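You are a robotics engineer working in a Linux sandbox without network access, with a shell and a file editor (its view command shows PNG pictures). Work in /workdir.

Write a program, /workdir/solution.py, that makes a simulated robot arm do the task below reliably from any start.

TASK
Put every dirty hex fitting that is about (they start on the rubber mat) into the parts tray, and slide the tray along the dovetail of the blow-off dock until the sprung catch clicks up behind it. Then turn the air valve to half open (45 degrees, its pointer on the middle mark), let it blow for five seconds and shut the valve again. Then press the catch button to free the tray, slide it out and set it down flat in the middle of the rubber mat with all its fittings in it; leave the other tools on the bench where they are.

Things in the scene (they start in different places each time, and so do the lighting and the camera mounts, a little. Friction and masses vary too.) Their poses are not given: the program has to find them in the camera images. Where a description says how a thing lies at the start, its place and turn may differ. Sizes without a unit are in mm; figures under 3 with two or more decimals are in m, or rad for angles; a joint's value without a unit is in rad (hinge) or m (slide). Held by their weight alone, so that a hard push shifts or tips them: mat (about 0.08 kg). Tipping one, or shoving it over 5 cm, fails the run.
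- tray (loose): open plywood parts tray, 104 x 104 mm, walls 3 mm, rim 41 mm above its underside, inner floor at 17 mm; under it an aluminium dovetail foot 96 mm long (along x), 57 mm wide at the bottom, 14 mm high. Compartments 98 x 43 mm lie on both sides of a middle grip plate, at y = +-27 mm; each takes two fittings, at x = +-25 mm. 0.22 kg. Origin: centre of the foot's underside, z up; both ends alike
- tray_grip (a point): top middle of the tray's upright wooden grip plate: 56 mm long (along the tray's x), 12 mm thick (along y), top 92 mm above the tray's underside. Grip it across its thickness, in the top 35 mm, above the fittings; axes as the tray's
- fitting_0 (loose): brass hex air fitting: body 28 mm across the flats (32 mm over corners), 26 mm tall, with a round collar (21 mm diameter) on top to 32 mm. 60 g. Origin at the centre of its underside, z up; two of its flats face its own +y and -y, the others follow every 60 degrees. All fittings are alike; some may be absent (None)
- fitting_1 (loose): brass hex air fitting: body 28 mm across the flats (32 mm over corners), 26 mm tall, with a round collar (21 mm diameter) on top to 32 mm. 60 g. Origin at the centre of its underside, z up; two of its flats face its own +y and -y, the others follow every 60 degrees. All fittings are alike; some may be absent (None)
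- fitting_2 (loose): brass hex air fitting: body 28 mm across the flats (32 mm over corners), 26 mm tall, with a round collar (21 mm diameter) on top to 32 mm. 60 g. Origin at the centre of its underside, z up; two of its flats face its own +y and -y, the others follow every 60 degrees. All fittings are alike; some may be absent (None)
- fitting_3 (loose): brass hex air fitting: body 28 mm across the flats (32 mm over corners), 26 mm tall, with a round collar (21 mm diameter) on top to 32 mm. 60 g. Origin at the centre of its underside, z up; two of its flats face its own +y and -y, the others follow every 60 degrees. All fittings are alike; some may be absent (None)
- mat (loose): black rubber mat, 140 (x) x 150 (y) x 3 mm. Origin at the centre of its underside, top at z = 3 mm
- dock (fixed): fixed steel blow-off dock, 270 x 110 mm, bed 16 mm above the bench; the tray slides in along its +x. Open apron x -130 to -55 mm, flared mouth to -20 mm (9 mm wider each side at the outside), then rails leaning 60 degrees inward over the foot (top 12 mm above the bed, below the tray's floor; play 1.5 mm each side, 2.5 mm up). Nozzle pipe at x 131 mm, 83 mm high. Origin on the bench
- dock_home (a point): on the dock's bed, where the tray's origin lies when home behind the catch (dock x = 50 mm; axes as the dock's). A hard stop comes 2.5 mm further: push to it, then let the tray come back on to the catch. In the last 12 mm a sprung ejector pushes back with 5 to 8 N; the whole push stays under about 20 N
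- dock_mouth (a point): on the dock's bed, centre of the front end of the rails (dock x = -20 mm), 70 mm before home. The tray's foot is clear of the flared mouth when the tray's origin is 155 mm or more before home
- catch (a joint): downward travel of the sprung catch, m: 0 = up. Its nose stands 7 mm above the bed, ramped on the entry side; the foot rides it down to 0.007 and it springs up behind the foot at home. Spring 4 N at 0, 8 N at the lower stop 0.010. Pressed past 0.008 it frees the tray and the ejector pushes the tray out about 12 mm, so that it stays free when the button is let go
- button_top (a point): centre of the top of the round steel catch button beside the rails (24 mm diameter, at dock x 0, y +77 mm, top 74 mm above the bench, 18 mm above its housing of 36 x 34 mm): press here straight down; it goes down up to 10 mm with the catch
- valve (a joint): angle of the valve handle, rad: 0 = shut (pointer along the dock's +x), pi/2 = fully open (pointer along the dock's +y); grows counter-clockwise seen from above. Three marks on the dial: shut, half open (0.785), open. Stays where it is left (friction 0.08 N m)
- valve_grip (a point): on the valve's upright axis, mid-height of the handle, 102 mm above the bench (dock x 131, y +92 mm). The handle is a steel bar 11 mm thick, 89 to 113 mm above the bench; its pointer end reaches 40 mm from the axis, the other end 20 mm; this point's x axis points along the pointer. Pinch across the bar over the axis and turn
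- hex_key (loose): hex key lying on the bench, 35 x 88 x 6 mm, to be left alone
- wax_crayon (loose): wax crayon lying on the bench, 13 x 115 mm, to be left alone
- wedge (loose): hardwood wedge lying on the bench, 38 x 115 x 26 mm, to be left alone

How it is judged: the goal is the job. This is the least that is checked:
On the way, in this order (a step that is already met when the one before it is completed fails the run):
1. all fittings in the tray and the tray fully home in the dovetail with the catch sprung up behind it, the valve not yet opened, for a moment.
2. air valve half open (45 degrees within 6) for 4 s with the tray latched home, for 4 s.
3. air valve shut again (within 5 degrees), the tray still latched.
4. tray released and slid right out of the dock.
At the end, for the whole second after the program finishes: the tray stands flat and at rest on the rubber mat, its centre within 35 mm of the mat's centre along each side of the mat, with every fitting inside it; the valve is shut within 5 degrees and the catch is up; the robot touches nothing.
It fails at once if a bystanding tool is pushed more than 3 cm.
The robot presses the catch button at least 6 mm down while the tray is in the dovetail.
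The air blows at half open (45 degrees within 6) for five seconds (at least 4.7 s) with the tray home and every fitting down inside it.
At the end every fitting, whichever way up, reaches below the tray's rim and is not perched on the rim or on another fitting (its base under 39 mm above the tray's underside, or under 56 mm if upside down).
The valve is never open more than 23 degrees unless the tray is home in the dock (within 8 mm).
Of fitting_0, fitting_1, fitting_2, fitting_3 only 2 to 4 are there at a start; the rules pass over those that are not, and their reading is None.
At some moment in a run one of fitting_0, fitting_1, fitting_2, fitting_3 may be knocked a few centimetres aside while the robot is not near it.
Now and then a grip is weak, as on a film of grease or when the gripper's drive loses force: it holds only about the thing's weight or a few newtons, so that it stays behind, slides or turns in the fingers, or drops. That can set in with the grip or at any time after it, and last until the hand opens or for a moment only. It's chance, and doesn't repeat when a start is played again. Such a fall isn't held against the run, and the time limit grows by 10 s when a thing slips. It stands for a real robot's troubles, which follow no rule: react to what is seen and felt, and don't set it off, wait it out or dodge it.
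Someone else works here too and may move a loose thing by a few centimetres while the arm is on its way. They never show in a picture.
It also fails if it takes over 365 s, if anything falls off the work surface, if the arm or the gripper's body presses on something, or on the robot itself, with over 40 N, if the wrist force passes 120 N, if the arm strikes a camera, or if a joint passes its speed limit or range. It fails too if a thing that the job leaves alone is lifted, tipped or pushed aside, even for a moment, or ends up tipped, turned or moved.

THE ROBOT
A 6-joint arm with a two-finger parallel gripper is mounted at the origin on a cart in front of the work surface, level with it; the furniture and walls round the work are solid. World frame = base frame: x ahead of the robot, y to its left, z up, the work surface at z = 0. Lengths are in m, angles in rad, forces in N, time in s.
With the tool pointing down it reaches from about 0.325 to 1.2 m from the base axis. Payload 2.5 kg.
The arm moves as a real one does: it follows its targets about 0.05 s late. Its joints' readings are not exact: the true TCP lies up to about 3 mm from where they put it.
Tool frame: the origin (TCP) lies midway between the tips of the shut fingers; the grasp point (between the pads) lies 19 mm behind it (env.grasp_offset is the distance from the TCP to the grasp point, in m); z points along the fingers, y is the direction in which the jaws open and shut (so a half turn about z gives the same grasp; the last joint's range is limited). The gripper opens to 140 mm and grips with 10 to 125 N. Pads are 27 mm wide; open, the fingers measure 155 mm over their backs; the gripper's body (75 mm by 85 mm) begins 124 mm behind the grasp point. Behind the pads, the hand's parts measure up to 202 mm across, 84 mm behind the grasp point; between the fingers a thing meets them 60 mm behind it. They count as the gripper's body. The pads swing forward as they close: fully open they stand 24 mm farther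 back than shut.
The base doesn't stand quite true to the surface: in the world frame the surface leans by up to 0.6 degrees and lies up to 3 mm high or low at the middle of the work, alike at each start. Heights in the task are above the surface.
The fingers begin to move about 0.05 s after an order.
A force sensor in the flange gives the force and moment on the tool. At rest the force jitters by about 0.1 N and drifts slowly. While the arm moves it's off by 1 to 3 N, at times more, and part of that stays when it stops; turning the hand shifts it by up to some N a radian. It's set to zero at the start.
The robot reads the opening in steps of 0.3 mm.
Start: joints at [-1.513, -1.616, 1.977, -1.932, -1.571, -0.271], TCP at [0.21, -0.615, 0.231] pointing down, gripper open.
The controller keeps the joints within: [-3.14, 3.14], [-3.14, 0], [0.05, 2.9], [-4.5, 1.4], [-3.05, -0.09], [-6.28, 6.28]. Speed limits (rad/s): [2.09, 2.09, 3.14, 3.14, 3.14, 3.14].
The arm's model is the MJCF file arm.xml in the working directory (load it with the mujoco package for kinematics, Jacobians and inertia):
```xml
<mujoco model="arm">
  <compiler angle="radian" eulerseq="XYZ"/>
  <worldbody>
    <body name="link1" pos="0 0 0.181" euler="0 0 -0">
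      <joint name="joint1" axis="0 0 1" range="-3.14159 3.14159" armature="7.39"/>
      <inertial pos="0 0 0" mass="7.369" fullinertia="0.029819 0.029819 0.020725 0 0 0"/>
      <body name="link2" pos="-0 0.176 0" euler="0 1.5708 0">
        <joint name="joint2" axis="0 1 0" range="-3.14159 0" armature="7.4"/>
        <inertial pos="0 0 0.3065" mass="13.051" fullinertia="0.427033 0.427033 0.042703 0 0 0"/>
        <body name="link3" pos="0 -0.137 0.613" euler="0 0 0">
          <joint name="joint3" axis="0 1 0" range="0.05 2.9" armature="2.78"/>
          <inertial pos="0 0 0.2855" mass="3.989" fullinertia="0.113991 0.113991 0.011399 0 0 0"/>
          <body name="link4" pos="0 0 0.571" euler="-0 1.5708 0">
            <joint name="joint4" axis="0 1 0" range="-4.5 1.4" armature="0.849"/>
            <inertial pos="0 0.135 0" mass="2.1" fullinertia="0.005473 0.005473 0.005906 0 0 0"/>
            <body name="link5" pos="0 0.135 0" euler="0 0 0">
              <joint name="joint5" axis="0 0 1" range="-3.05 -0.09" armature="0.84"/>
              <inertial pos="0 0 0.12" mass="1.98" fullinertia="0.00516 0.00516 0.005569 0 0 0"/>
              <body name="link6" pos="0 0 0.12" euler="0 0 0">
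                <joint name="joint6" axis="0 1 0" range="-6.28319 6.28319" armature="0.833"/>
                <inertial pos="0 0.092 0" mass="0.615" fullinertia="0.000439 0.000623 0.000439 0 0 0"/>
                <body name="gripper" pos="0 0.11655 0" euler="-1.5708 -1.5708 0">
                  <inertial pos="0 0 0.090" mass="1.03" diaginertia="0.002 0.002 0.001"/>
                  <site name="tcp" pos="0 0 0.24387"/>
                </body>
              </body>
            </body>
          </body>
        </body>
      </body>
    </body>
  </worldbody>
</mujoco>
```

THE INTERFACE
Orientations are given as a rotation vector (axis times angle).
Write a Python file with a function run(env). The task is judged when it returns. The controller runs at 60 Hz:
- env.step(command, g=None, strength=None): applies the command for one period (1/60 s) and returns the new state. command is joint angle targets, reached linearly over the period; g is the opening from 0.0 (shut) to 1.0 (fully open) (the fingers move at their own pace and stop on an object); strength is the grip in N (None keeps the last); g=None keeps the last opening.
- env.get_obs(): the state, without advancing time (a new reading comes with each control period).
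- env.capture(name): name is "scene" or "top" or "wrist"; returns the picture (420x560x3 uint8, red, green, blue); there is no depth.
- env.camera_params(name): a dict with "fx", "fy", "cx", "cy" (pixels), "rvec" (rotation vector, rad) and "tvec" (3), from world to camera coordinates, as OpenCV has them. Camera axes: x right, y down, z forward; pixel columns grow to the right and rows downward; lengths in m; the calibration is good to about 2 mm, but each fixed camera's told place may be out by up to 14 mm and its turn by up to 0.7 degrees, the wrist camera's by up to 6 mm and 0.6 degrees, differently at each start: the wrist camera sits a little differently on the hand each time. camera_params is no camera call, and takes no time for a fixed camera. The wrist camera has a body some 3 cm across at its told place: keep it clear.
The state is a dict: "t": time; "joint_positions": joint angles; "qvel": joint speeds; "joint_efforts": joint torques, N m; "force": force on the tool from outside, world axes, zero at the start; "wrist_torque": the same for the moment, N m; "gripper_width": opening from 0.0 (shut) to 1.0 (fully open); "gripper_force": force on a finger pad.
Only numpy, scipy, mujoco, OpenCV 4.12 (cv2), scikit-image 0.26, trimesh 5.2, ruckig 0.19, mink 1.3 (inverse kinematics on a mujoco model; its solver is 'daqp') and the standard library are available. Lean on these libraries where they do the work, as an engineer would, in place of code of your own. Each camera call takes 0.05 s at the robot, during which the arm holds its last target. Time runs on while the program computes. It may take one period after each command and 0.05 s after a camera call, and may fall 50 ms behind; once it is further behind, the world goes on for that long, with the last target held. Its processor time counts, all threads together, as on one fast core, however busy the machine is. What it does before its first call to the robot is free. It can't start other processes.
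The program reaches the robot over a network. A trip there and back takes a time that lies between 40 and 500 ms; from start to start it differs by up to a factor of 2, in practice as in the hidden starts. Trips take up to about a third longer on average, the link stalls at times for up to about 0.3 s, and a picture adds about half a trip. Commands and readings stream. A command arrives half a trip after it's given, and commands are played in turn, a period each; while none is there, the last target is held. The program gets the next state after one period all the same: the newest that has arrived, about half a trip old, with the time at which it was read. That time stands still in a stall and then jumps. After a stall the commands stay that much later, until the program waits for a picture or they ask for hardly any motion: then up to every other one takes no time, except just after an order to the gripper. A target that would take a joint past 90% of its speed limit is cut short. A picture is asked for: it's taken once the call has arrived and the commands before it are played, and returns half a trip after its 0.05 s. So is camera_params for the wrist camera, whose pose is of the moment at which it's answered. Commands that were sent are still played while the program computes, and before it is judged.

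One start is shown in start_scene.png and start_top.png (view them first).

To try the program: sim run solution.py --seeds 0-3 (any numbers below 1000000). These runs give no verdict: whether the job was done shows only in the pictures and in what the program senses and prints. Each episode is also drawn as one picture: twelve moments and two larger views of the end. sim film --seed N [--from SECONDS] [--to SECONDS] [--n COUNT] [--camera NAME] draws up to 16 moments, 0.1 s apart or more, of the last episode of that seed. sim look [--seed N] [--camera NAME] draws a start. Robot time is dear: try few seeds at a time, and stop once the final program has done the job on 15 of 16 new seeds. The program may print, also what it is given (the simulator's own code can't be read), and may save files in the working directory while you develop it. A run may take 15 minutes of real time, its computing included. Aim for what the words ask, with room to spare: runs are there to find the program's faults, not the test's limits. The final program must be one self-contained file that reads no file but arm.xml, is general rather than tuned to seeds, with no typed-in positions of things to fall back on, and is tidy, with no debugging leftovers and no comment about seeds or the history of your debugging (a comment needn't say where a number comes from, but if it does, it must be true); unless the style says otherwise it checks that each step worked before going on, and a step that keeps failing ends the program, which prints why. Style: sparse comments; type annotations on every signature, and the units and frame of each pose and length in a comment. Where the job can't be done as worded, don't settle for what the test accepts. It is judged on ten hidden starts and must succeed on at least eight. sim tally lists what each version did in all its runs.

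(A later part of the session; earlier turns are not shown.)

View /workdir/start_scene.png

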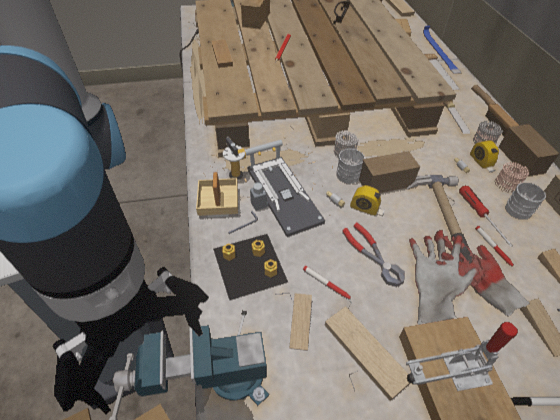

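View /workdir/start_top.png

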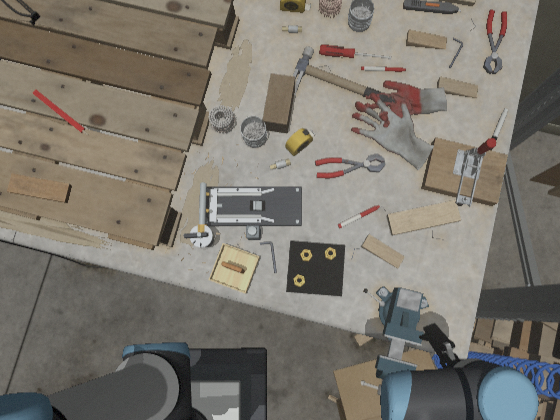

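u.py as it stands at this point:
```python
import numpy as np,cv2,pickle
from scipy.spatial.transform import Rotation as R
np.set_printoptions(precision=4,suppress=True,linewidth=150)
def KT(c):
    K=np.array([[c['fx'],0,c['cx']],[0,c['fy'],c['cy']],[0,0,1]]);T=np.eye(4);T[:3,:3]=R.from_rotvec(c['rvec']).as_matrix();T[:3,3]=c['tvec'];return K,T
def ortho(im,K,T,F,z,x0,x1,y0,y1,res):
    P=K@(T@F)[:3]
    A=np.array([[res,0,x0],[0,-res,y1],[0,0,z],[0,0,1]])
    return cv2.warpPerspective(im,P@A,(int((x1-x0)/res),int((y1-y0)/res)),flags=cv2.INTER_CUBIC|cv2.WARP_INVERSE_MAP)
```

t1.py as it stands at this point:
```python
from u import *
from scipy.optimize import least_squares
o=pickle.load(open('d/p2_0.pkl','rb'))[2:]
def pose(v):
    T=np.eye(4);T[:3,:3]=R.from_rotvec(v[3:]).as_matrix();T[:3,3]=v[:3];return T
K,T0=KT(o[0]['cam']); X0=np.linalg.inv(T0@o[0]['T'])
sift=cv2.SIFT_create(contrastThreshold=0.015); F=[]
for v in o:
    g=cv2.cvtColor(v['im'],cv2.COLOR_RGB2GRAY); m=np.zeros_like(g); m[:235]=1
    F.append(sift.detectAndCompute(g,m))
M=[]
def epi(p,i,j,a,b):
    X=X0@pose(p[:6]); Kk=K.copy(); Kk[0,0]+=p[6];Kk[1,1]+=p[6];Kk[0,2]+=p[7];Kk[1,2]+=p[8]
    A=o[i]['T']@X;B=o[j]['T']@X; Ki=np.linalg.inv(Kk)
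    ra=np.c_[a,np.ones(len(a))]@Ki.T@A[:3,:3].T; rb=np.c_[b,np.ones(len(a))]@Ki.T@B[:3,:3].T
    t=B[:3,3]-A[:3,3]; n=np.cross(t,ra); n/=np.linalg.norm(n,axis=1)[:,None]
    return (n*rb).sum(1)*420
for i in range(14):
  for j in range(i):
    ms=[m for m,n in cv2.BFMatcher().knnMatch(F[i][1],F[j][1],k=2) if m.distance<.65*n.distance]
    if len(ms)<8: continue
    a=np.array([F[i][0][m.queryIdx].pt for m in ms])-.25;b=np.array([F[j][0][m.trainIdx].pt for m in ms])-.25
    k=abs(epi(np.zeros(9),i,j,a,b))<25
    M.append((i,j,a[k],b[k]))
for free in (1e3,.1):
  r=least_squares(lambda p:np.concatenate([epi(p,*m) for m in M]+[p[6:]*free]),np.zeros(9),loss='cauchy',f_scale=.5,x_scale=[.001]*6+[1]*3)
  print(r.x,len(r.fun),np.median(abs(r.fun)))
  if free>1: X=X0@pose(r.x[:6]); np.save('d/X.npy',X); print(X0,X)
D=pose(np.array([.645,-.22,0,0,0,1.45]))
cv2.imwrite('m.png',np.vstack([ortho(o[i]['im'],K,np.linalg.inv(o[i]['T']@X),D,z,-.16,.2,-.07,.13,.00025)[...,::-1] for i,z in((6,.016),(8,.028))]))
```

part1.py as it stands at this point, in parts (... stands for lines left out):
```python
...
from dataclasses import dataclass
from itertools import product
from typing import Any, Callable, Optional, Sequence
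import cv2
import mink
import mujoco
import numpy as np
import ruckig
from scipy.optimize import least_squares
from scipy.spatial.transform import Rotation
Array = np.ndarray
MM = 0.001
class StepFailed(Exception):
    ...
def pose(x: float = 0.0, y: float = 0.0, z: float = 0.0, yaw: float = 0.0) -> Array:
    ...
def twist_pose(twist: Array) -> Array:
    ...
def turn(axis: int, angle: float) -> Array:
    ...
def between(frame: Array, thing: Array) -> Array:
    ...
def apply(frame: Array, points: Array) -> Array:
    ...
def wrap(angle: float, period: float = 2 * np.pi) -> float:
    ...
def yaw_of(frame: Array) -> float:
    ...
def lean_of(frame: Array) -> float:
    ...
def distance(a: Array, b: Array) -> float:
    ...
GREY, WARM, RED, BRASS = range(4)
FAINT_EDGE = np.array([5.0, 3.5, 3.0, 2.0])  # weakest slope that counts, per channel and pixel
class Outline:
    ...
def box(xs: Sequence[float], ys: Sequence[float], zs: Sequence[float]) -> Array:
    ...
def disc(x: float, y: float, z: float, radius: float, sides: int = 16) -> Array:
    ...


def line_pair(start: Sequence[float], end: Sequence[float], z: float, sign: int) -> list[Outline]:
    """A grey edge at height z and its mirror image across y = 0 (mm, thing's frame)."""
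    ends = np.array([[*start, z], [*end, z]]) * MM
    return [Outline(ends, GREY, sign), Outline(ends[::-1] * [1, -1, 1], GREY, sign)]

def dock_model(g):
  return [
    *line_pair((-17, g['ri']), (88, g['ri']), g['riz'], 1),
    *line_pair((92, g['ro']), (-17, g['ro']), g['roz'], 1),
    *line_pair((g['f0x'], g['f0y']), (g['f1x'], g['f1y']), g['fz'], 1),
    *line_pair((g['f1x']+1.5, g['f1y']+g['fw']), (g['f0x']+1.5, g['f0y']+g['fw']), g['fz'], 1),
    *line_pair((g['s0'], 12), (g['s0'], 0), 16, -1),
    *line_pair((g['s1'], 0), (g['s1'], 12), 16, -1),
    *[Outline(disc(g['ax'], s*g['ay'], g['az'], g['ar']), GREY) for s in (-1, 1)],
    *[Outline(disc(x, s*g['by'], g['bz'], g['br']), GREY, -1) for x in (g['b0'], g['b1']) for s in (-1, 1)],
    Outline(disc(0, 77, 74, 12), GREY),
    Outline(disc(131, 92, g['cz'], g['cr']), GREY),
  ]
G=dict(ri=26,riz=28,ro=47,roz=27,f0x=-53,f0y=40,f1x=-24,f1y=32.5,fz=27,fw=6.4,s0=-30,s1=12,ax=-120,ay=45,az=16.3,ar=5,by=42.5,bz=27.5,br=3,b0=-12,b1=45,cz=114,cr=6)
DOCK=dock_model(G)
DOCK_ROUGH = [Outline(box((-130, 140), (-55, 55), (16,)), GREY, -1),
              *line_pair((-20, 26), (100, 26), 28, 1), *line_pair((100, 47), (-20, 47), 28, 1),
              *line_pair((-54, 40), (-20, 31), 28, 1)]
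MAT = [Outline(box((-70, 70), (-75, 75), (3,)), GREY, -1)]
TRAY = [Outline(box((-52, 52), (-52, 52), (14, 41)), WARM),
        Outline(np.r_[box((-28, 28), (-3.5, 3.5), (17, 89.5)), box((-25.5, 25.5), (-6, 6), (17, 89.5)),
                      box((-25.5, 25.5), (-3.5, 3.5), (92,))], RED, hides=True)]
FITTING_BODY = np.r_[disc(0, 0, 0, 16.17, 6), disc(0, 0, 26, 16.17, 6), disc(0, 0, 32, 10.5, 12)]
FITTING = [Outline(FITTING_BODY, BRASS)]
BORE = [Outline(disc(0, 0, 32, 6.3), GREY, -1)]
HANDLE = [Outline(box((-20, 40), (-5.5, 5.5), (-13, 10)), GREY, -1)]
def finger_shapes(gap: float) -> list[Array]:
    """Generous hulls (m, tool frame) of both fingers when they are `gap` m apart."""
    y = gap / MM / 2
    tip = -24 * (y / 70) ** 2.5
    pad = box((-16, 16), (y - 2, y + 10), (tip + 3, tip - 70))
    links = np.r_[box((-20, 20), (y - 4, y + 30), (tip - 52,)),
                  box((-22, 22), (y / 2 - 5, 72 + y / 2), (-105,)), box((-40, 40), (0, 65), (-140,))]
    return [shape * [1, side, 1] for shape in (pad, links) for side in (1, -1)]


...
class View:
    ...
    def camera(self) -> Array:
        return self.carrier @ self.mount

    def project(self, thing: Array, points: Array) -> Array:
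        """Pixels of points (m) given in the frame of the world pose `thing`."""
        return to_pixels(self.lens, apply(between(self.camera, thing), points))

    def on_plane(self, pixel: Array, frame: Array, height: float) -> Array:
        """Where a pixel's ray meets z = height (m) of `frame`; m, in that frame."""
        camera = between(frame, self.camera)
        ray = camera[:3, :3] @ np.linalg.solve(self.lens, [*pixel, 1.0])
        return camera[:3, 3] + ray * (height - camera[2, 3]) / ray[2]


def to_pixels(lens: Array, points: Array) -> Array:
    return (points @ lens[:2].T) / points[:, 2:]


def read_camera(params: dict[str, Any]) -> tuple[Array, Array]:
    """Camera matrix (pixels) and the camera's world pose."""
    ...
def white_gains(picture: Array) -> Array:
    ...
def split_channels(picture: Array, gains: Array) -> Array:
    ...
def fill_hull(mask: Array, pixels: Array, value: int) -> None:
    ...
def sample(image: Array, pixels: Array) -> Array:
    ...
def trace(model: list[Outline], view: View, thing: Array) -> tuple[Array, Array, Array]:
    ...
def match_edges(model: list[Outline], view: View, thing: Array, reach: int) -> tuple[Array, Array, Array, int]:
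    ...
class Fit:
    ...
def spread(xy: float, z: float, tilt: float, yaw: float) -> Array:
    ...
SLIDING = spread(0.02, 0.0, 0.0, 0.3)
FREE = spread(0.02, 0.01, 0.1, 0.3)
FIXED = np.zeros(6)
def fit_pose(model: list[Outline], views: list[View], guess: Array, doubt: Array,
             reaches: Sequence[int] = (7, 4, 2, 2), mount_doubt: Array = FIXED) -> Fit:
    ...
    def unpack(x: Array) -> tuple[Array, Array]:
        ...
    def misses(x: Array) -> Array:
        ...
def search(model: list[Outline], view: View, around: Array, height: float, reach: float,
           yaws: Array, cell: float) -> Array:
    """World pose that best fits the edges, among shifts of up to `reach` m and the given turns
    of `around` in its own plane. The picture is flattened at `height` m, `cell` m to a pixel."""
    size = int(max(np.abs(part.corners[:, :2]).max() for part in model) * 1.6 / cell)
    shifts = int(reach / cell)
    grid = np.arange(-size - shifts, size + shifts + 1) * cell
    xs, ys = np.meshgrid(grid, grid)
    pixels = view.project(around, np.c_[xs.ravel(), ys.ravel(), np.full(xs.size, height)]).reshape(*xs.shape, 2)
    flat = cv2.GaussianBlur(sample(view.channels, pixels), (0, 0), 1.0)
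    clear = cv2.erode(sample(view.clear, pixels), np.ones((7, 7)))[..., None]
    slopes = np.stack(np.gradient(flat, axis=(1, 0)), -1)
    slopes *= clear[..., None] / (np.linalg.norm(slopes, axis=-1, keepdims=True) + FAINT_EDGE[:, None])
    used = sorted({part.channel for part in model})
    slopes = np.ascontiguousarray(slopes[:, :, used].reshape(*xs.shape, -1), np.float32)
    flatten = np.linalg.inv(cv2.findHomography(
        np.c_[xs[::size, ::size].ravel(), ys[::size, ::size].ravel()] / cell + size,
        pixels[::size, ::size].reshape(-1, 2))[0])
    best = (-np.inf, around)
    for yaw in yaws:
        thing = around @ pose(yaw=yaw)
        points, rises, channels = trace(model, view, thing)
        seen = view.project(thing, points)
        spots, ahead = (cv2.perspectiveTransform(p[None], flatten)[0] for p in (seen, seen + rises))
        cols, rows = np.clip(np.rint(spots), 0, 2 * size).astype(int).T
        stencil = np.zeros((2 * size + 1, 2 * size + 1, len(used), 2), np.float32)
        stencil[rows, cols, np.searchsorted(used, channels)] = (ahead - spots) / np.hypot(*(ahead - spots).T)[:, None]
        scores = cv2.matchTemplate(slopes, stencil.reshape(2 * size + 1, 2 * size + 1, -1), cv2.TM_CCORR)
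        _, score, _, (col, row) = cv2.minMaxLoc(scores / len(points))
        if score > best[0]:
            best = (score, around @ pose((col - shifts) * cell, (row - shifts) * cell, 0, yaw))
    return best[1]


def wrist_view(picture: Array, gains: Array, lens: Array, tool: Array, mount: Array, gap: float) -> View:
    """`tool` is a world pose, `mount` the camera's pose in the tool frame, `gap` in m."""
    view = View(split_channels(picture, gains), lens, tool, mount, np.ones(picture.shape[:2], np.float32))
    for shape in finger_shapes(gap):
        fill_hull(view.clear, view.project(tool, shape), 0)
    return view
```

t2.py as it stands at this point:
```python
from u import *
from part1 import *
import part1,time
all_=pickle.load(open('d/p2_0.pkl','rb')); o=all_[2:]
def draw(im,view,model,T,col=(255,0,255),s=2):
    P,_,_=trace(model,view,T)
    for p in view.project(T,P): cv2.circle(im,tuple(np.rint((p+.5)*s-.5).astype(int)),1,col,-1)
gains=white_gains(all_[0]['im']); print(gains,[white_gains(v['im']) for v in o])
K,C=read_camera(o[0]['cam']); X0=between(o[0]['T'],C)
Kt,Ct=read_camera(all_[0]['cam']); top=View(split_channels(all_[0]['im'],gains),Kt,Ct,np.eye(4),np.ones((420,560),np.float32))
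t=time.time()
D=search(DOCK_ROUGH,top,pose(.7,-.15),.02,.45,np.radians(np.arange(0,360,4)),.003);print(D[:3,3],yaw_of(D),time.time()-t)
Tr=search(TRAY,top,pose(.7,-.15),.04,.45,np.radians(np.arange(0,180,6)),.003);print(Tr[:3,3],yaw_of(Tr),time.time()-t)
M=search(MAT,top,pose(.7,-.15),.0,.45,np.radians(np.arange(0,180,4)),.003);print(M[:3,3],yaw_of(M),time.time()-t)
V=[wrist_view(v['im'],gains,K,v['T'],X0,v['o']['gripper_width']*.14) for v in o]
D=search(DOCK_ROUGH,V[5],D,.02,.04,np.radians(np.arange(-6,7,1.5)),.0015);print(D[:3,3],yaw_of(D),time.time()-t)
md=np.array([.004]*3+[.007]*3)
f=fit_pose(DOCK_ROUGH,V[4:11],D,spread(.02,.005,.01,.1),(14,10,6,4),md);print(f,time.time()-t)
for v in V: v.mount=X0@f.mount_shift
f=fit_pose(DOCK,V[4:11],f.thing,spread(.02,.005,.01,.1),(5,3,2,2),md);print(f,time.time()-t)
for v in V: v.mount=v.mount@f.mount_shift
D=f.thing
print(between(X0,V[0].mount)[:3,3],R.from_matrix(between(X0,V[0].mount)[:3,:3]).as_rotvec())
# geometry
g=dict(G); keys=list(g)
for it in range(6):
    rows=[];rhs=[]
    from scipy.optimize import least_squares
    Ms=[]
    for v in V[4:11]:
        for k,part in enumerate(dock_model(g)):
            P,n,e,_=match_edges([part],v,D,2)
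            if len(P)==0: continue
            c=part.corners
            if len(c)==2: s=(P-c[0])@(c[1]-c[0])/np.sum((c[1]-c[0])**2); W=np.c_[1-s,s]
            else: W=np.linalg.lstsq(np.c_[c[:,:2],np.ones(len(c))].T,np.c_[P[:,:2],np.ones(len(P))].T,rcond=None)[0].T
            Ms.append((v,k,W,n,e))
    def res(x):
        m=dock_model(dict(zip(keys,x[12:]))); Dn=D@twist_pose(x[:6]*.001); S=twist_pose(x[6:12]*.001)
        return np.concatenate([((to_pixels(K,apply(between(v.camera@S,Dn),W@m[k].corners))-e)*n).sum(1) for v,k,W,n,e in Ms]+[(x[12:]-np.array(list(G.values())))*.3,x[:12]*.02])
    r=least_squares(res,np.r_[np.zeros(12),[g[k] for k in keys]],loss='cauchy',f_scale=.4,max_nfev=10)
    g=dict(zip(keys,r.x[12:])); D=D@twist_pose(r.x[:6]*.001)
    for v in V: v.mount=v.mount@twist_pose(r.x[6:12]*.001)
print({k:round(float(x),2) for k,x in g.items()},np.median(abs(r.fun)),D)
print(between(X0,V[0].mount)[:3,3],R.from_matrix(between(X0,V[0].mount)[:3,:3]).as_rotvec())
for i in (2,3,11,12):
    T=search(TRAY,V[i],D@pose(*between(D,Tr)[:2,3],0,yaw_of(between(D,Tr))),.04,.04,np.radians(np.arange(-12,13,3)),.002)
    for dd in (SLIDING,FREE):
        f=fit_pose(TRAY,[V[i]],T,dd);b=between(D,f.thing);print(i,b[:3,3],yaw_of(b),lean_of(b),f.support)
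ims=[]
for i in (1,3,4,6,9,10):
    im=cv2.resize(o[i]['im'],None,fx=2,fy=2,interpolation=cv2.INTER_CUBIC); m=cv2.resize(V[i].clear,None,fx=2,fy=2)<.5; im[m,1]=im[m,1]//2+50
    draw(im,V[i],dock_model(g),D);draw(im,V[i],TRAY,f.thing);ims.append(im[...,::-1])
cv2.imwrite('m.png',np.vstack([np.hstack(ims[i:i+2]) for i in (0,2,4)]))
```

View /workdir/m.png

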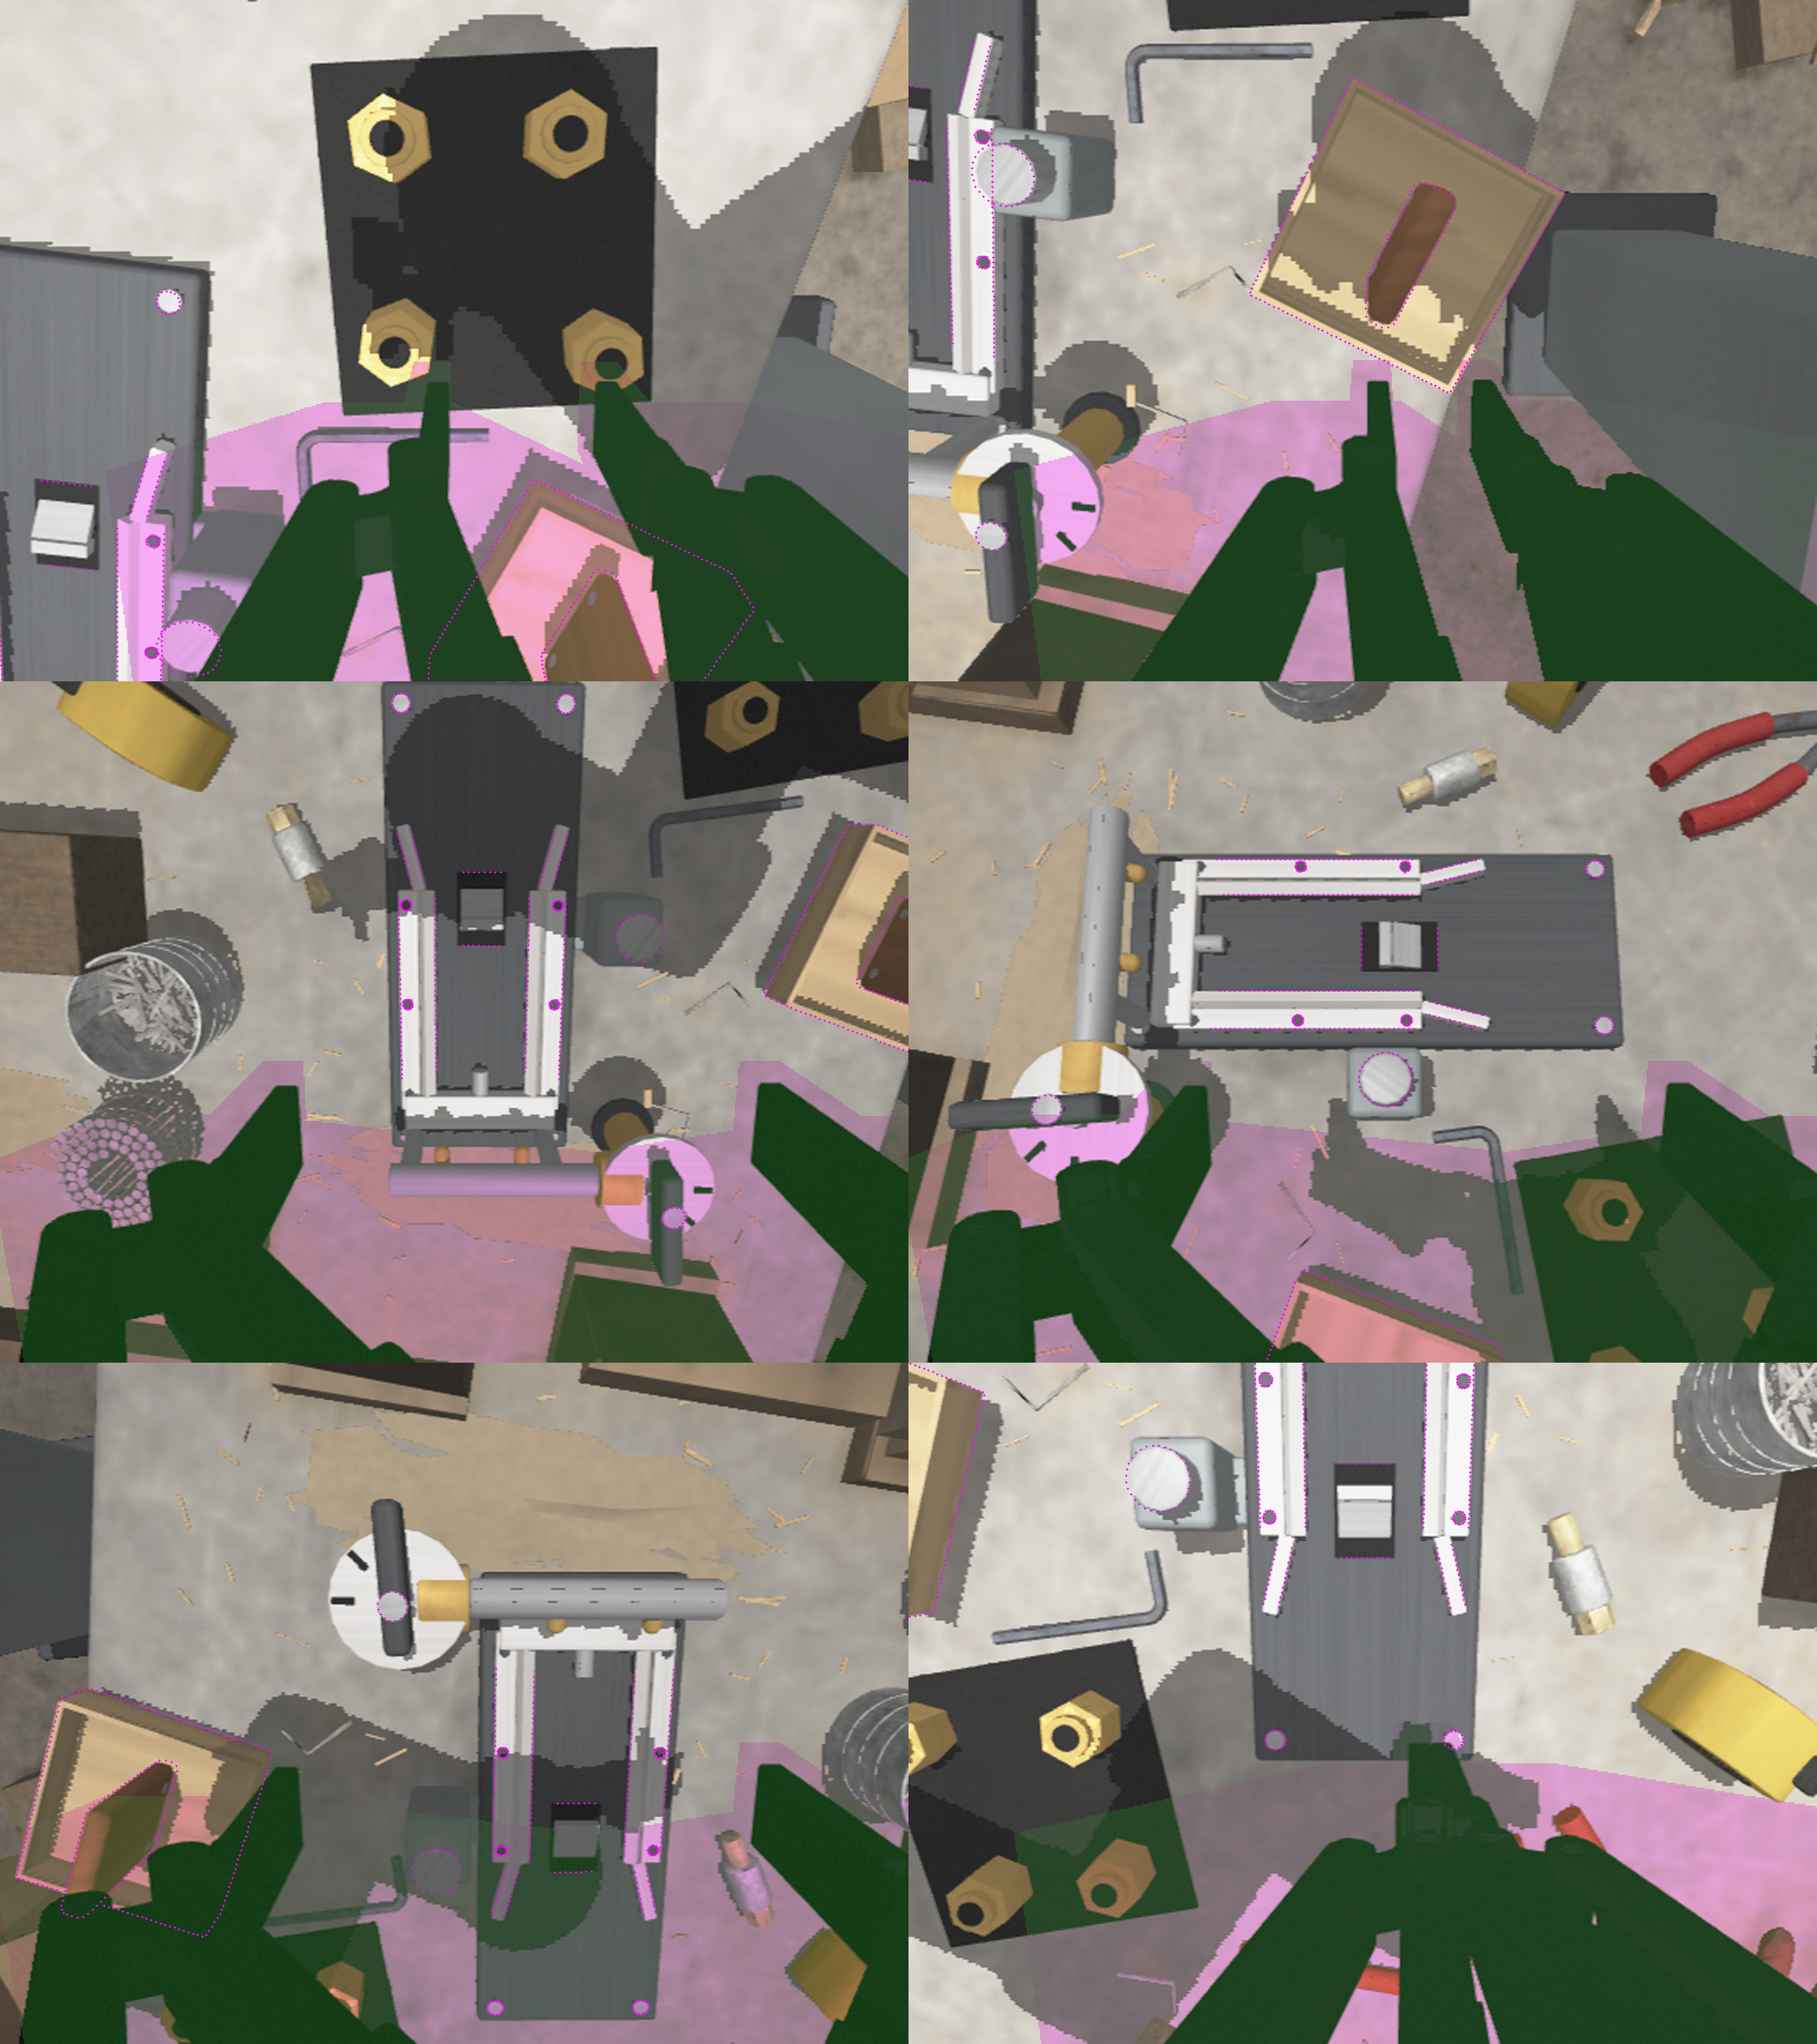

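```bash
cd /workdir; cat > t3.py <<'E'
from u import *
from part1 import *
o=pickle.load(open('d/p2_0.pkl','rb'))[2:]
K,C=read_camera(o[0]['cam']); X=between(o[0]['T'],C)@twist_pose(np.array([-.0035,-.0033,.0012,.0001,.0077,-.0023]))
F=np.array([[0,0,1,0],[1,0,0,0],[0,1,0,0],[0,0,0,1.]])
ims=[]
for i in (10,3,1,0):
    im=ortho((255*(o[i]['im']/255)**.5).astype(np.uint8),K,np.linalg.inv(X),F,.0135,-.11,.11,-.15,.01,.00025).copy()
    for k in range(0,900,40): cv2.line(im,(k,0),(k,700),(0,0,255) if k==440 else (0,160,0),1);cv2.line(im,(0,k),(900,k),(0,0,255) if k==40 else (0,160,0),1)
    ims.append(im)
cv2.imwrite('m.png',np.vstack([np.hstack(ims[:2]),np.hstack(ims[2:])]))
E
python t3.py
```

View /workdir/m.png

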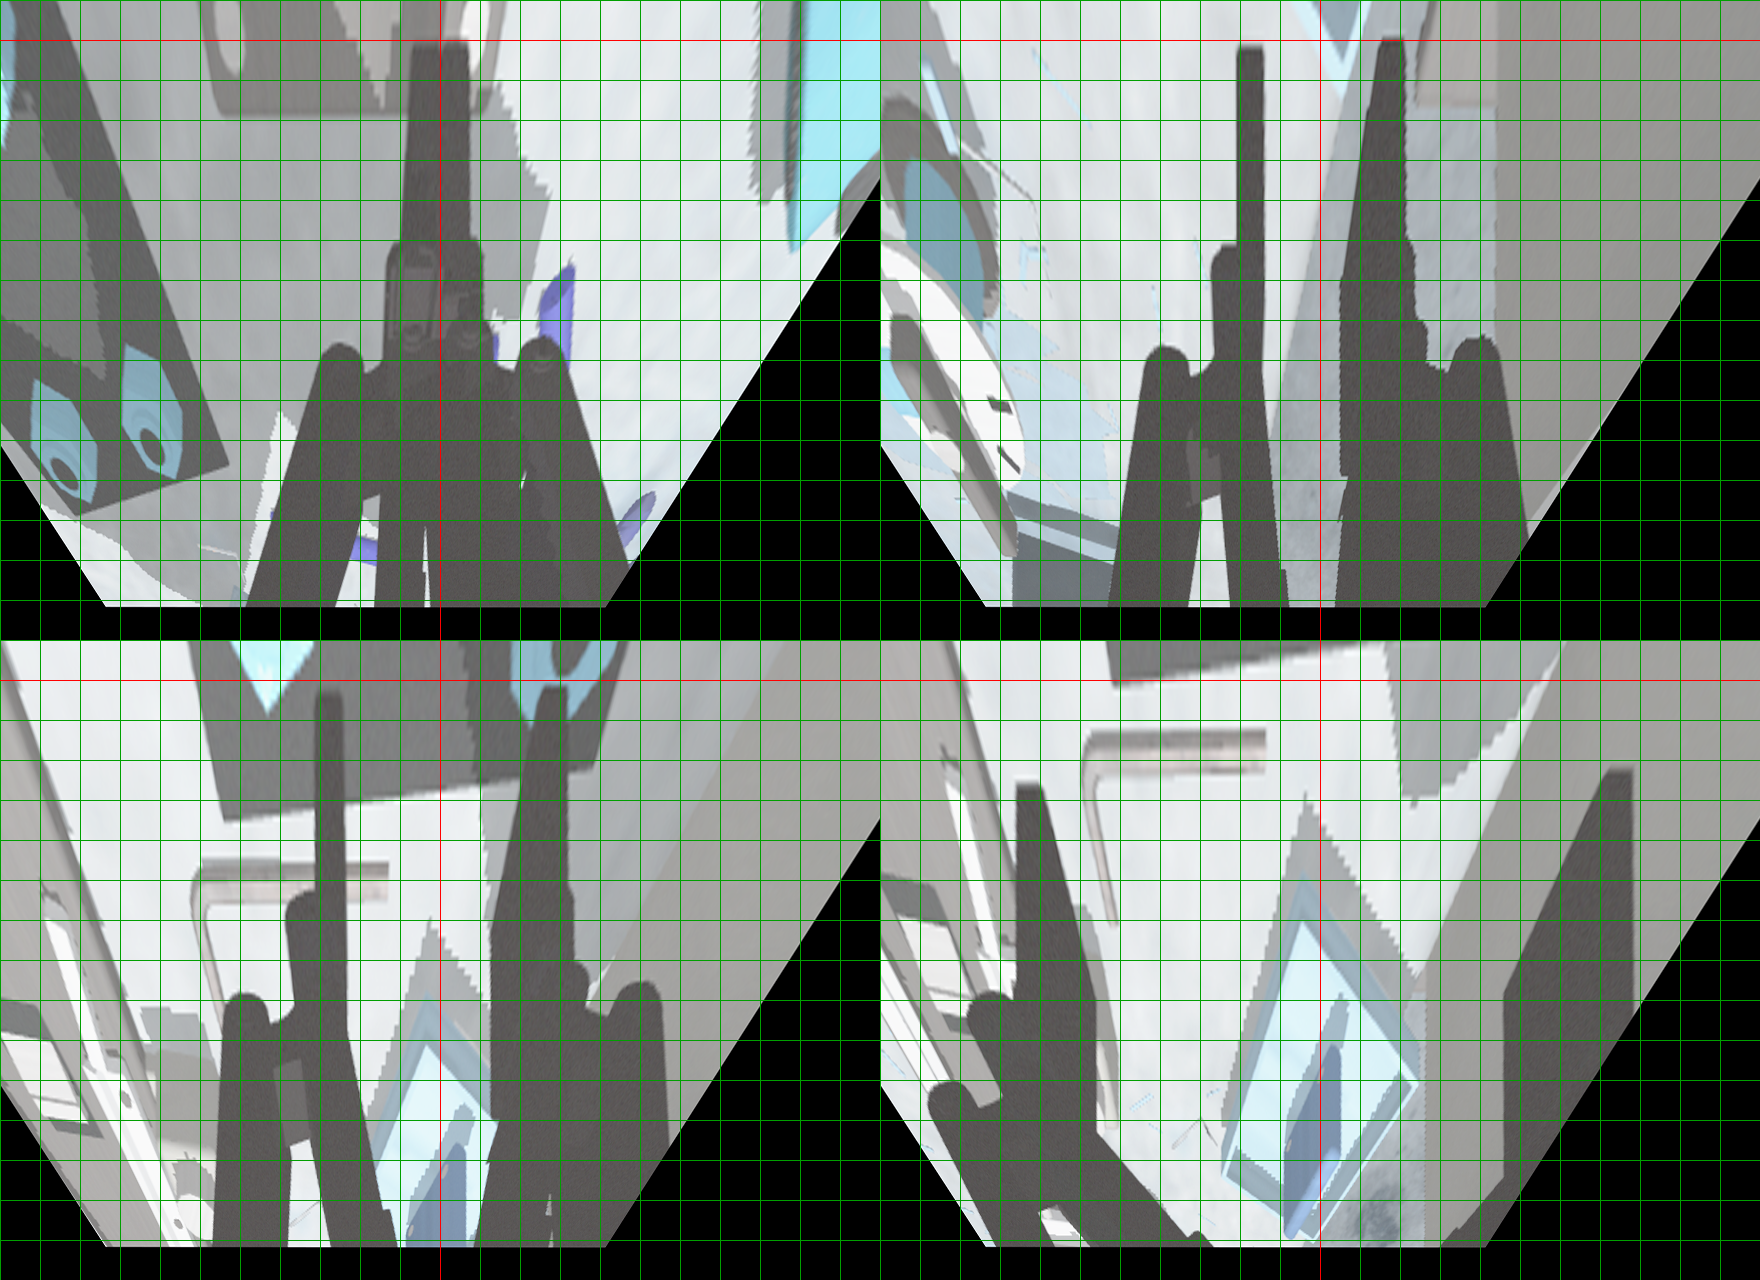

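```bash
cd /workdir; python - <<'E'
s=open('part1.py').read()
a=s.index("    pad = box((-16"); b=s.index("    return [shape * [1, side")
s=s[:a]+'''    pad = box((-15.5, 15.5), (y - 2, y + 9), (tip + 2, tip - 65))
    links = np.r_[box((-16, 16), (y - 2, y + 15), (tip - 48,)), box((-16, 16), (y - 2, y + 34), (tip - 73,)),
                  box((-20, 20), (y / 2 - 3, y / 2 + 55), (-145,))]
'''+s[b:]
a=s.index("    def on_plane"); b=s.index("def to_pixels")
s=s[:a]+'''    def on_plane(self, pixels: Array, frame: Array, height: float) -> Array:
        """Where the pixels' rays meet z = height (m) of the world pose `frame`; m, in that frame."""
        camera = between(frame, self.camera)
        pixels = np.reshape(pixels, (-1, 2))
        rays = np.c_[pixels, np.ones(len(pixels))] @ (camera[:3, :3] @ np.linalg.inv(self.lens)).T
        return camera[:3, 3] + rays * (height - camera[2, 3]) / rays[:, 2:]


'''+s[b:]
a=s.index("    used = sorted("); b=s.index("def wrist_view")
s=s[:a]+'''    slopes = np.ascontiguousarray(slopes.transpose(2, 3, 0, 1))
    span = 2 * shifts + 1
    best = (-np.inf, around)
    for yaw in yaws:
        thing = around @ pose(yaw=yaw)
        points, rises, channels = trace(model, view, thing)
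        seen = view.project(thing, points)
        spots, ahead = (view.on_plane(p, around, height)[:, :2] for p in (seen, seen + rises))
        cells = np.clip(np.rint(spots / cell) + size, 0, 2 * size).astype(int)
        ways = (ahead - spots) / np.linalg.norm(ahead - spots, axis=1, keepdims=True)
        scores = np.zeros((span, span), np.float32)
        for (col, row), way, channel in zip(cells, ways.astype(np.float32), channels):
            window = slopes[channel, :, row:row + span, col:col + span]
            scores += way[0] * window[0] + way[1] * window[1]
        _, score, _, (col, row) = cv2.minMaxLoc(scores / len(points))
        if score > best[0]:
            best = (score, around @ pose((col - shifts) * cell, (row - shifts) * cell, 0, yaw))
    return best[1]


'''+s[b:]
open('part1.py','w').write(s)
s=open('t2.py').read()
s=s.replace("g=dict(G); keys=list(g)","""g=dict(G); keys=list(g); PW=np.array([10 if k=='az' else .3 for k in keys])
Tl=search(TRAY,V[2],D@pose(*between(D,Tr)[:2,3],0,yaw_of(between(D,Tr))),.04,.04,np.radians(np.arange(-12,13,3)),.002); Tl=between(D,fit_pose(TRAY,[V[2]],Tl,SLIDING).thing)
Ml=search(MAT,V[0],D@pose(*between(D,M)[:2,3],0,yaw_of(between(D,M))),.003,.04,np.radians(np.arange(-12,13,3)),.002); Ml=between(D,fit_pose(MAT,[V[0]],Ml,SLIDING).thing)
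""")
s=s.replace("    def res(x):","""    Ex=[(v,0,match_edges(TRAY[:1],v,D@Tl,2)) for v in V]+[(v,1,match_edges(MAT,v,D@Ml,2)) for v in V]
    def res(x):
        L=[Tl@pose(x[-6]*.001,x[-5]*.001,0,x[-4]*.001),Ml@pose(x[-3]*.001,x[-2]*.001,0,x[-1]*.001)]; x=x[:-6]""")
s=s.replace("+[(x[12:]-np.array(list(G.values())))*.3,","+[((to_pixels(K,apply(between(v.camera@S,Dn@L[k]),mm[0]))-mm[2])*mm[1]).sum(1) for v,k,mm in Ex]+[(x[12:]-np.array(list(G.values())))*PW,")
s=s.replace("[g[k] for k in keys]]","[g[k] for k in keys],np.zeros(6)]").replace("    g=dict(zip(keys,r.x[12:]));","    x=r.x*.001;Tl=Tl@pose(x[-6],x[-5],0,x[-4]);Ml=Ml@pose(x[-3],x[-2],0,x[-1]);g=dict(zip(keys,r.x[12:]));")
s=s.replace("for v in V[4:11]:\n        for k","for v in V[4:11]:\n        for k")
open('t2.py','w').write(s)
E
python t2.py | tail -18
for s in $(seq 12 47); do sim look --seed $s --camera top; done | tail -1
```

```text
       [ 0.    ,  0.    ,  0.    ,  1.    ]]), support=np.float64(0.8638099278744167), in_sight=2357, mount_shift=array([[ 1.    ,  0.0003, -0.0012,  0.0004],
       [-0.0003,  1.    ,  0.0003, -0.0001],
       [ 0.0012, -0.0003,  1.    , -0.0006],
       [ 0.    ,  0.    ,  0.    ,  1.    ]])) 5.436053037643433
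[-0.0031 -0.0027  0.0014] [ 0.0019  0.0067 -0.0029]
{'ri': 26.51, 'riz': 25.18, 'ro': 46.91, 'roz': 25.64, 'f0x': -53.04, 'f0y': 39.83, 'f1x': -24.03, 'f1y': 32.36, 'fz': 26.4, 'fw': 6.81, 's0': -30.28, 's1': 11.8, 'ax': -118.16, 'ay': 44.0, 'az': 19.67, 'ar': 4.86, 'by': 42.45, 'bz': 26.49, 'br': 2.89, 'b0': -12.2, 'b1': 44.76, 'cz': 114.53, 'cr': 5.75} 0.16854749591723714 [[ 0.1209 -0.9927  0.0052  0.6359]
 [ 0.9927  0.1209  0.0031 -0.223 ]
 [-0.0037  0.0047  1.      0.0004]
 [ 0.      0.      0.      1.    ]]
[-0.0042 -0.0023  0.0011] [ 0.0028  0.0094 -0.0005]
2 [0.0106 0.2363 0.    ] -0.35196029033164344 0.0 0.9773755656108597
2 [0.0106 0.2364 0.0001] -0.3519109101367844 0.002544280888233995 0.9819004524886877
3 [0.0106 0.2363 0.    ] -0.35200207404337286 0.0 0.952
3 [ 0.0105  0.2364 -0.    ] -0.351973223081234 0.005455018699795064 0.936
11 [0.0105 0.2363 0.    ] -0.35072926407154714 0.0 0.9288702928870293
11 [0.0109 0.2356 0.0007] -0.3508918534659332 0.0189641841389612 0.95
12 [0.0105 0.2362 0.    ] -0.3502328040701739 0.0 0.757201646090535
12 [ 0.0099  0.2359 -0.0002] -0.35143718693802733 0.022884877100949868 0.8724279835390947
picture: /workdir/pics/look_55.png
```

```bash
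cd /workdir; python - <<'E'
s=open('part1.py').read()
a=s.index("def dock_model"); b=s.index("DOCK_ROUGH")
s=s[:a]+'''
DOCK = [*line_pair((-17, 26.5), (88, 26.5), 25.2, 1), *line_pair((92, 46.9), (-17, 46.9), 25.7, 1),  # rails
        *line_pair((-53, 39.8), (-24, 32.4), 26.4, 1), *line_pair((-22.5, 39.2), (-51.5, 46.6), 26.4, 1),  # mouth
        *line_pair((-30.2, 12), (-30.2, 0), 16, -1), *line_pair((11.9, 0), (11.9, 12), 16, -1),  # catch slot
        *[Outline(disc(-118.1, y, 19.6, 4.9), GREY) for y in (-44, 44)],  # bolt heads
        *[Outline(disc(x, y, 26.5, 2.9), GREY, -1) for x in (-12.1, 44.9) for y in (-42.5, 42.5)],
        Outline(disc(0, 77, 74, 12), GREY), Outline(disc(131, 92, 114.5, 5.8), GREY)]  # button, valve cap
'''+s[b:]
open('part1.py','w').write(s)
E
cat > t4.py <<'E'
from u import *
from part1 import *
import time
from multiprocessing import Pool
all_=pickle.load(open('d/p2_0.pkl','rb'))
Kt,Ct=read_camera(all_[0]['cam'])
def f(i):
    im=cv2.imread(f'pics/look_{i}.png')[...,::-1]; g=white_gains(im)
    top=View(split_channels(im,g),Kt,Ct,np.eye(4),np.ones((420,560),np.float32))
    A=pose(*top.on_plane(np.array([280,210]),np.eye(4),0)[0]);t=time.time()
    D=search(DOCK_ROUGH,top,A,.02,.45,np.radians(np.arange(0,360,5)),.004)
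    T=search(TRAY,top,A,.04,.45,np.radians(np.arange(0,180,7.5)),.004)
    M=search(MAT,top,A,.0,.45,np.radians(np.arange(0,180,6)),.004);t=time.time()-t
    F=[fit_pose(m,[top],p,SLIDING,(3,2,2)) for m,p in((DOCK_ROUGH,D),(TRAY,T),(MAT,M))]
    D,T,M=[x.thing for x in F]; T=between(D,T);M=between(D,M)
    return f"{i-8} {g.round(2)} D {D[:2,3].round(3)} {np.degrees(yaw_of(D)):.0f} T {T[:2,3].round(3)} {np.degrees(wrap(yaw_of(T),np.pi)):.0f} M {M[:2,3].round(3)} {np.degrees(wrap(yaw_of(M),np.pi)):.0f} {[round(float(x.support),2) for x in F]} {t:.1f}"
cv2.setNumThreads(1)
print('\n'.join(Pool(4).map(f,range(8,56))))
E
OMP_NUM_THREADS=1 python t4.py
```

```text
0 [0.97 0.99 1.04] D [ 0.644 -0.225] 83 T [0.014 0.236] -20 M [-0.154  0.172] -80 [0.99, 0.99, 1.0] 2.0
1 [0.96 0.98 1.07] D [ 0.673 -0.127] 97 T [0.028 0.216] -4 M [-0.162  0.222] 83 [0.86, 0.93, 1.0] 1.4
2 [0.96 0.99 1.05] D [ 0.66  -0.171] 85 T [0.049 0.215] 21 M [-0.17   0.168] -79 [0.96, 0.89, 1.0] 2.0
3 [0.98 0.99 1.03] D [ 0.668 -0.148] 95 T [0.038 0.199] -1 M [-0.204  0.256] 88 [0.9, 0.84, 1.0] 1.8
4 [0.97 0.99 1.04] D [ 0.643 -0.146] 85 T [0.012 0.241] 5 M [-0.226  0.237] -88 [0.97, 0.97, 1.0] 1.7
5 [0.96 0.99 1.06] D [ 0.656 -0.143] 88 T [0.026 0.237] -11 M [-0.207  0.231] 87 [0.9, 0.97, 0.8] 2.0
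6 [0.98 0.99 1.03] D [ 0.67  -0.165] 87 T [0.088 0.187] 22 M [-0.151  0.162] 90 [0.88, 0.85, 1.0] 1.7
7 [0.97 0.99 1.04] D [ 0.672 -0.115] 87 T [-0.021  0.233] -8 M [-0.264  0.232] -82 [0.89, 0.92, 1.0] 1.4
8 [0.95 0.99 1.07] D [ 0.639 -0.129] 95 T [0.119 0.191] -17 M [-0.223  0.198] 85 [0.92, 0.96, 0.87] 1.5
9 [0.97 0.99 1.04] D [ 0.657 -0.199] 93 T [0.005 0.226] -27 M [-0.162  0.234] -88 [0.79, 1.0, 1.0] 1.5
10 [0.96 0.99 1.05] D [ 0.669 -0.144] 86 T [0.025 0.216] -4 M [-0.187  0.188] -80 [0.91, 0.91, 1.0] 1.7
11 [0.97 0.99 1.04] D [ 0.624 -0.162] 83 T [0.037 0.193] 7 M [-0.191  0.194] -88 [0.99, 0.86, 1.0] 1.5
12 [0.98 0.99 1.03] D [ 0.651 -0.134] 84 T [0.015 0.184] 7 M [-0.194  0.164] 89 [0.92, 0.88, 0.9] 1.6
13 [0.98 0.99 1.03] D [ 0.683 -0.15 ] 88 T [0.053 0.213] 21 M [-0.228  0.218] 86 [0.97, 0.84, 1.0] 1.6
14 [0.96 0.99 1.04] D [ 0.645 -0.16 ] 96 T [0.05  0.231] -29 M [-0.142  0.224] 88 [0.91, 0.97, 1.0] 2.0
15 [0.97 0.99 1.04] D [ 0.661 -0.151] 84 T [0.026 0.202] 25 M [-0.197  0.18 ] -86 [0.95, 0.92, 1.0] 1.4
16 [0.98 0.98 1.04] D [ 0.647 -0.185] 88 T [0.059 0.208] 13 M [-0.169  0.187] -83 [0.85, 0.86, 1.0] 1.4
17 [0.94 0.99 1.09] D [ 0.683 -0.192] 96 T [0.147 0.223] -24 M [-0.06   0.214] -90 [0.78, 0.92, 1.0] 2.1
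18 [0.96 0.99 1.05] D [ 0.649 -0.166] 85 T [-0.008  0.208] 19 M [-0.179  0.194] -83 [0.85, 0.85, 0.93] 1.5
19 [0.97 0.99 1.04] D [ 0.644 -0.141] 85 T [0.002 0.213] 3 M [-0.238  0.176] -83 [0.88, 0.86, 1.0] 1.4
20 [0.97 0.98 1.05] D [ 0.644 -0.154] 91 T [0.05 0.19] -13 M [-0.176  0.197] -84 [0.87, 0.92, 1.0] 1.5
21 [0.97 0.99 1.03] D [ 0.649 -0.143] 82 T [-0.043  0.229] 16 M [-0.263  0.218] -89 [0.91, 0.91, 1.0] 1.7
22 [0.96 0.99 1.05] D [ 0.653 -0.164] 85 T [0.057 0.229] -0 M [-0.165  0.188] -80 [0.86, 0.99, 0.99] 1.7
23 [0.95 0.99 1.07] D [ 0.673 -0.134] 83 T [0.034 0.205] -2 M [-0.185  0.196] -88 [0.98, 0.88, 1.0] 2.2
24 [0.98 0.99 1.03] D [ 0.66  -0.154] 87 T [0.07  0.182] 22 M [-0.224  0.205] -85 [0.88, 0.86, 1.0] 1.9
25 [0.98 0.99 1.04] D [ 0.66  -0.169] 83 T [0.116 0.216] -5 M [-0.169  0.2  ] -78 [0.97, 0.8, 1.0] 1.7
26 [0.98 0.99 1.03] D [ 0.649 -0.161] 93 T [0.062 0.191] -11 M [-0.147  0.196] 82 [0.89, 0.84, 1.0] 1.8
27 [0.97 0.99 1.04] D [ 0.662 -0.162] 86 T [0.064 0.205] -14 M [-0.15   0.197] 89 [0.87, 0.96, 0.93] 1.5
28 [0.99 0.99 1.02] D [ 0.663 -0.119] 85 T [0.059 0.188] 24 M [-0.201  0.172] -77 [0.89, 0.85, 1.0] 1.4
29 [0.96 0.99 1.06] D [ 0.623 -0.161] 86 T [0.101 0.186] 10 M [-0.215  0.178] -88 [0.91, 0.89, 1.0] 1.4
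30 [0.98 0.99 1.03] D [ 0.662 -0.19 ] 90 T [0.09  0.191] 7 M [-0.125  0.215] 84 [0.86, 0.89, 1.0] 1.5
31 [0.97 0.98 1.05] D [ 0.671 -0.173] 89 T [0.043 0.2  ] 27 M [-0.187  0.208] 86 [0.74, 0.84, 1.0] 2.0
32 [0.99 0.99 1.02] D [ 0.65  -0.209] 91 T [0.023 0.193] 15 M [-0.177  0.256] 85 [0.87, 0.92, 1.0] 1.5
33 [0.99 0.99 1.02] D [ 0.619 -0.182] 87 T [0.035 0.196] -21 M [-0.169  0.169] -86 [0.88, 1.0, 1.0] 1.5
34 [0.96 0.99 1.06] D [ 0.653 -0.138] 93 T [0.051 0.192] 8 M [-0.175  0.218] -87 [0.92, 0.86, 1.0] 1.9
35 [0.96 0.99 1.06] D [ 0.637 -0.16 ] 94 T [0.056 0.188] -23 M [-0.163  0.207] 86 [0.97, 0.92, 1.0] 1.5
36 [0.96 0.99 1.07] D [ 0.62  -0.274] 93 T [0.098 0.208] -27 M [-0.074  0.196] -90 [0.86, 0.95, 1.0] 1.4
37 [0.97 0.99 1.04] D [ 0.649 -0.169] 91 T [0.016 0.221] 9 M [-0.175  0.234] 81 [0.91, 0.86, 1.0] 1.5
38 [0.97 0.99 1.04] D [ 0.637 -0.179] 84 T [0.083 0.217] -6 M [-0.168  0.189] -88 [0.97, 0.93, 1.0] 1.5
39 [0.97 1.   1.04] D [ 0.666 -0.168] 88 T [0.015 0.195] 12 M [-0.159  0.183] 89 [0.91, 0.93, 1.0] 1.9
40 [0.98 0.99 1.04] D [ 0.658 -0.17 ] 82 T [0.04  0.231] -15 M [-0.186  0.207] -86 [0.98, 0.93, 1.0] 1.5
41 [0.96 0.99 1.05] D [ 0.635 -0.141] 95 T [0.034 0.228] -26 M [-0.169  0.221] 88 [0.9, 0.86, 1.0] 1.7
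42 [0.98 0.99 1.03] D [ 0.649 -0.157] 91 T [0.054 0.212] 21 M [-0.127  0.219] -89 [0.77, 0.85, 1.0] 2.0
43 [0.95 0.99 1.07] D [ 0.666 -0.183] 96 T [0.072 0.209] 17 M [-0.12   0.203] 82 [0.87, 0.91, 1.0] 1.5
44 [0.96 0.99 1.05] D [ 0.67  -0.181] 94 T [0.074 0.205] 16 M [-0.187  0.273] 85 [0.84, 0.89, 1.0] 1.3
45 [0.97 0.99 1.05] D [ 0.627 -0.169] 95 T [0.068 0.194] 15 M [-0.137  0.225] 87 [0.96, 0.93, 1.0] 1.5
46 [0.96 0.99 1.05] D [ 0.655 -0.191] 92 T [0.101 0.195] -2 M [-0.158  0.173] -88 [0.9, 0.91, 1.0] 1.6
47 [0.98 1.   1.02] D [ 0.666 -0.157] 86 T [0.055 0.215] 22 M [-0.147  0.179] -80 [0.99, 0.89, 1.0] 1.4
```

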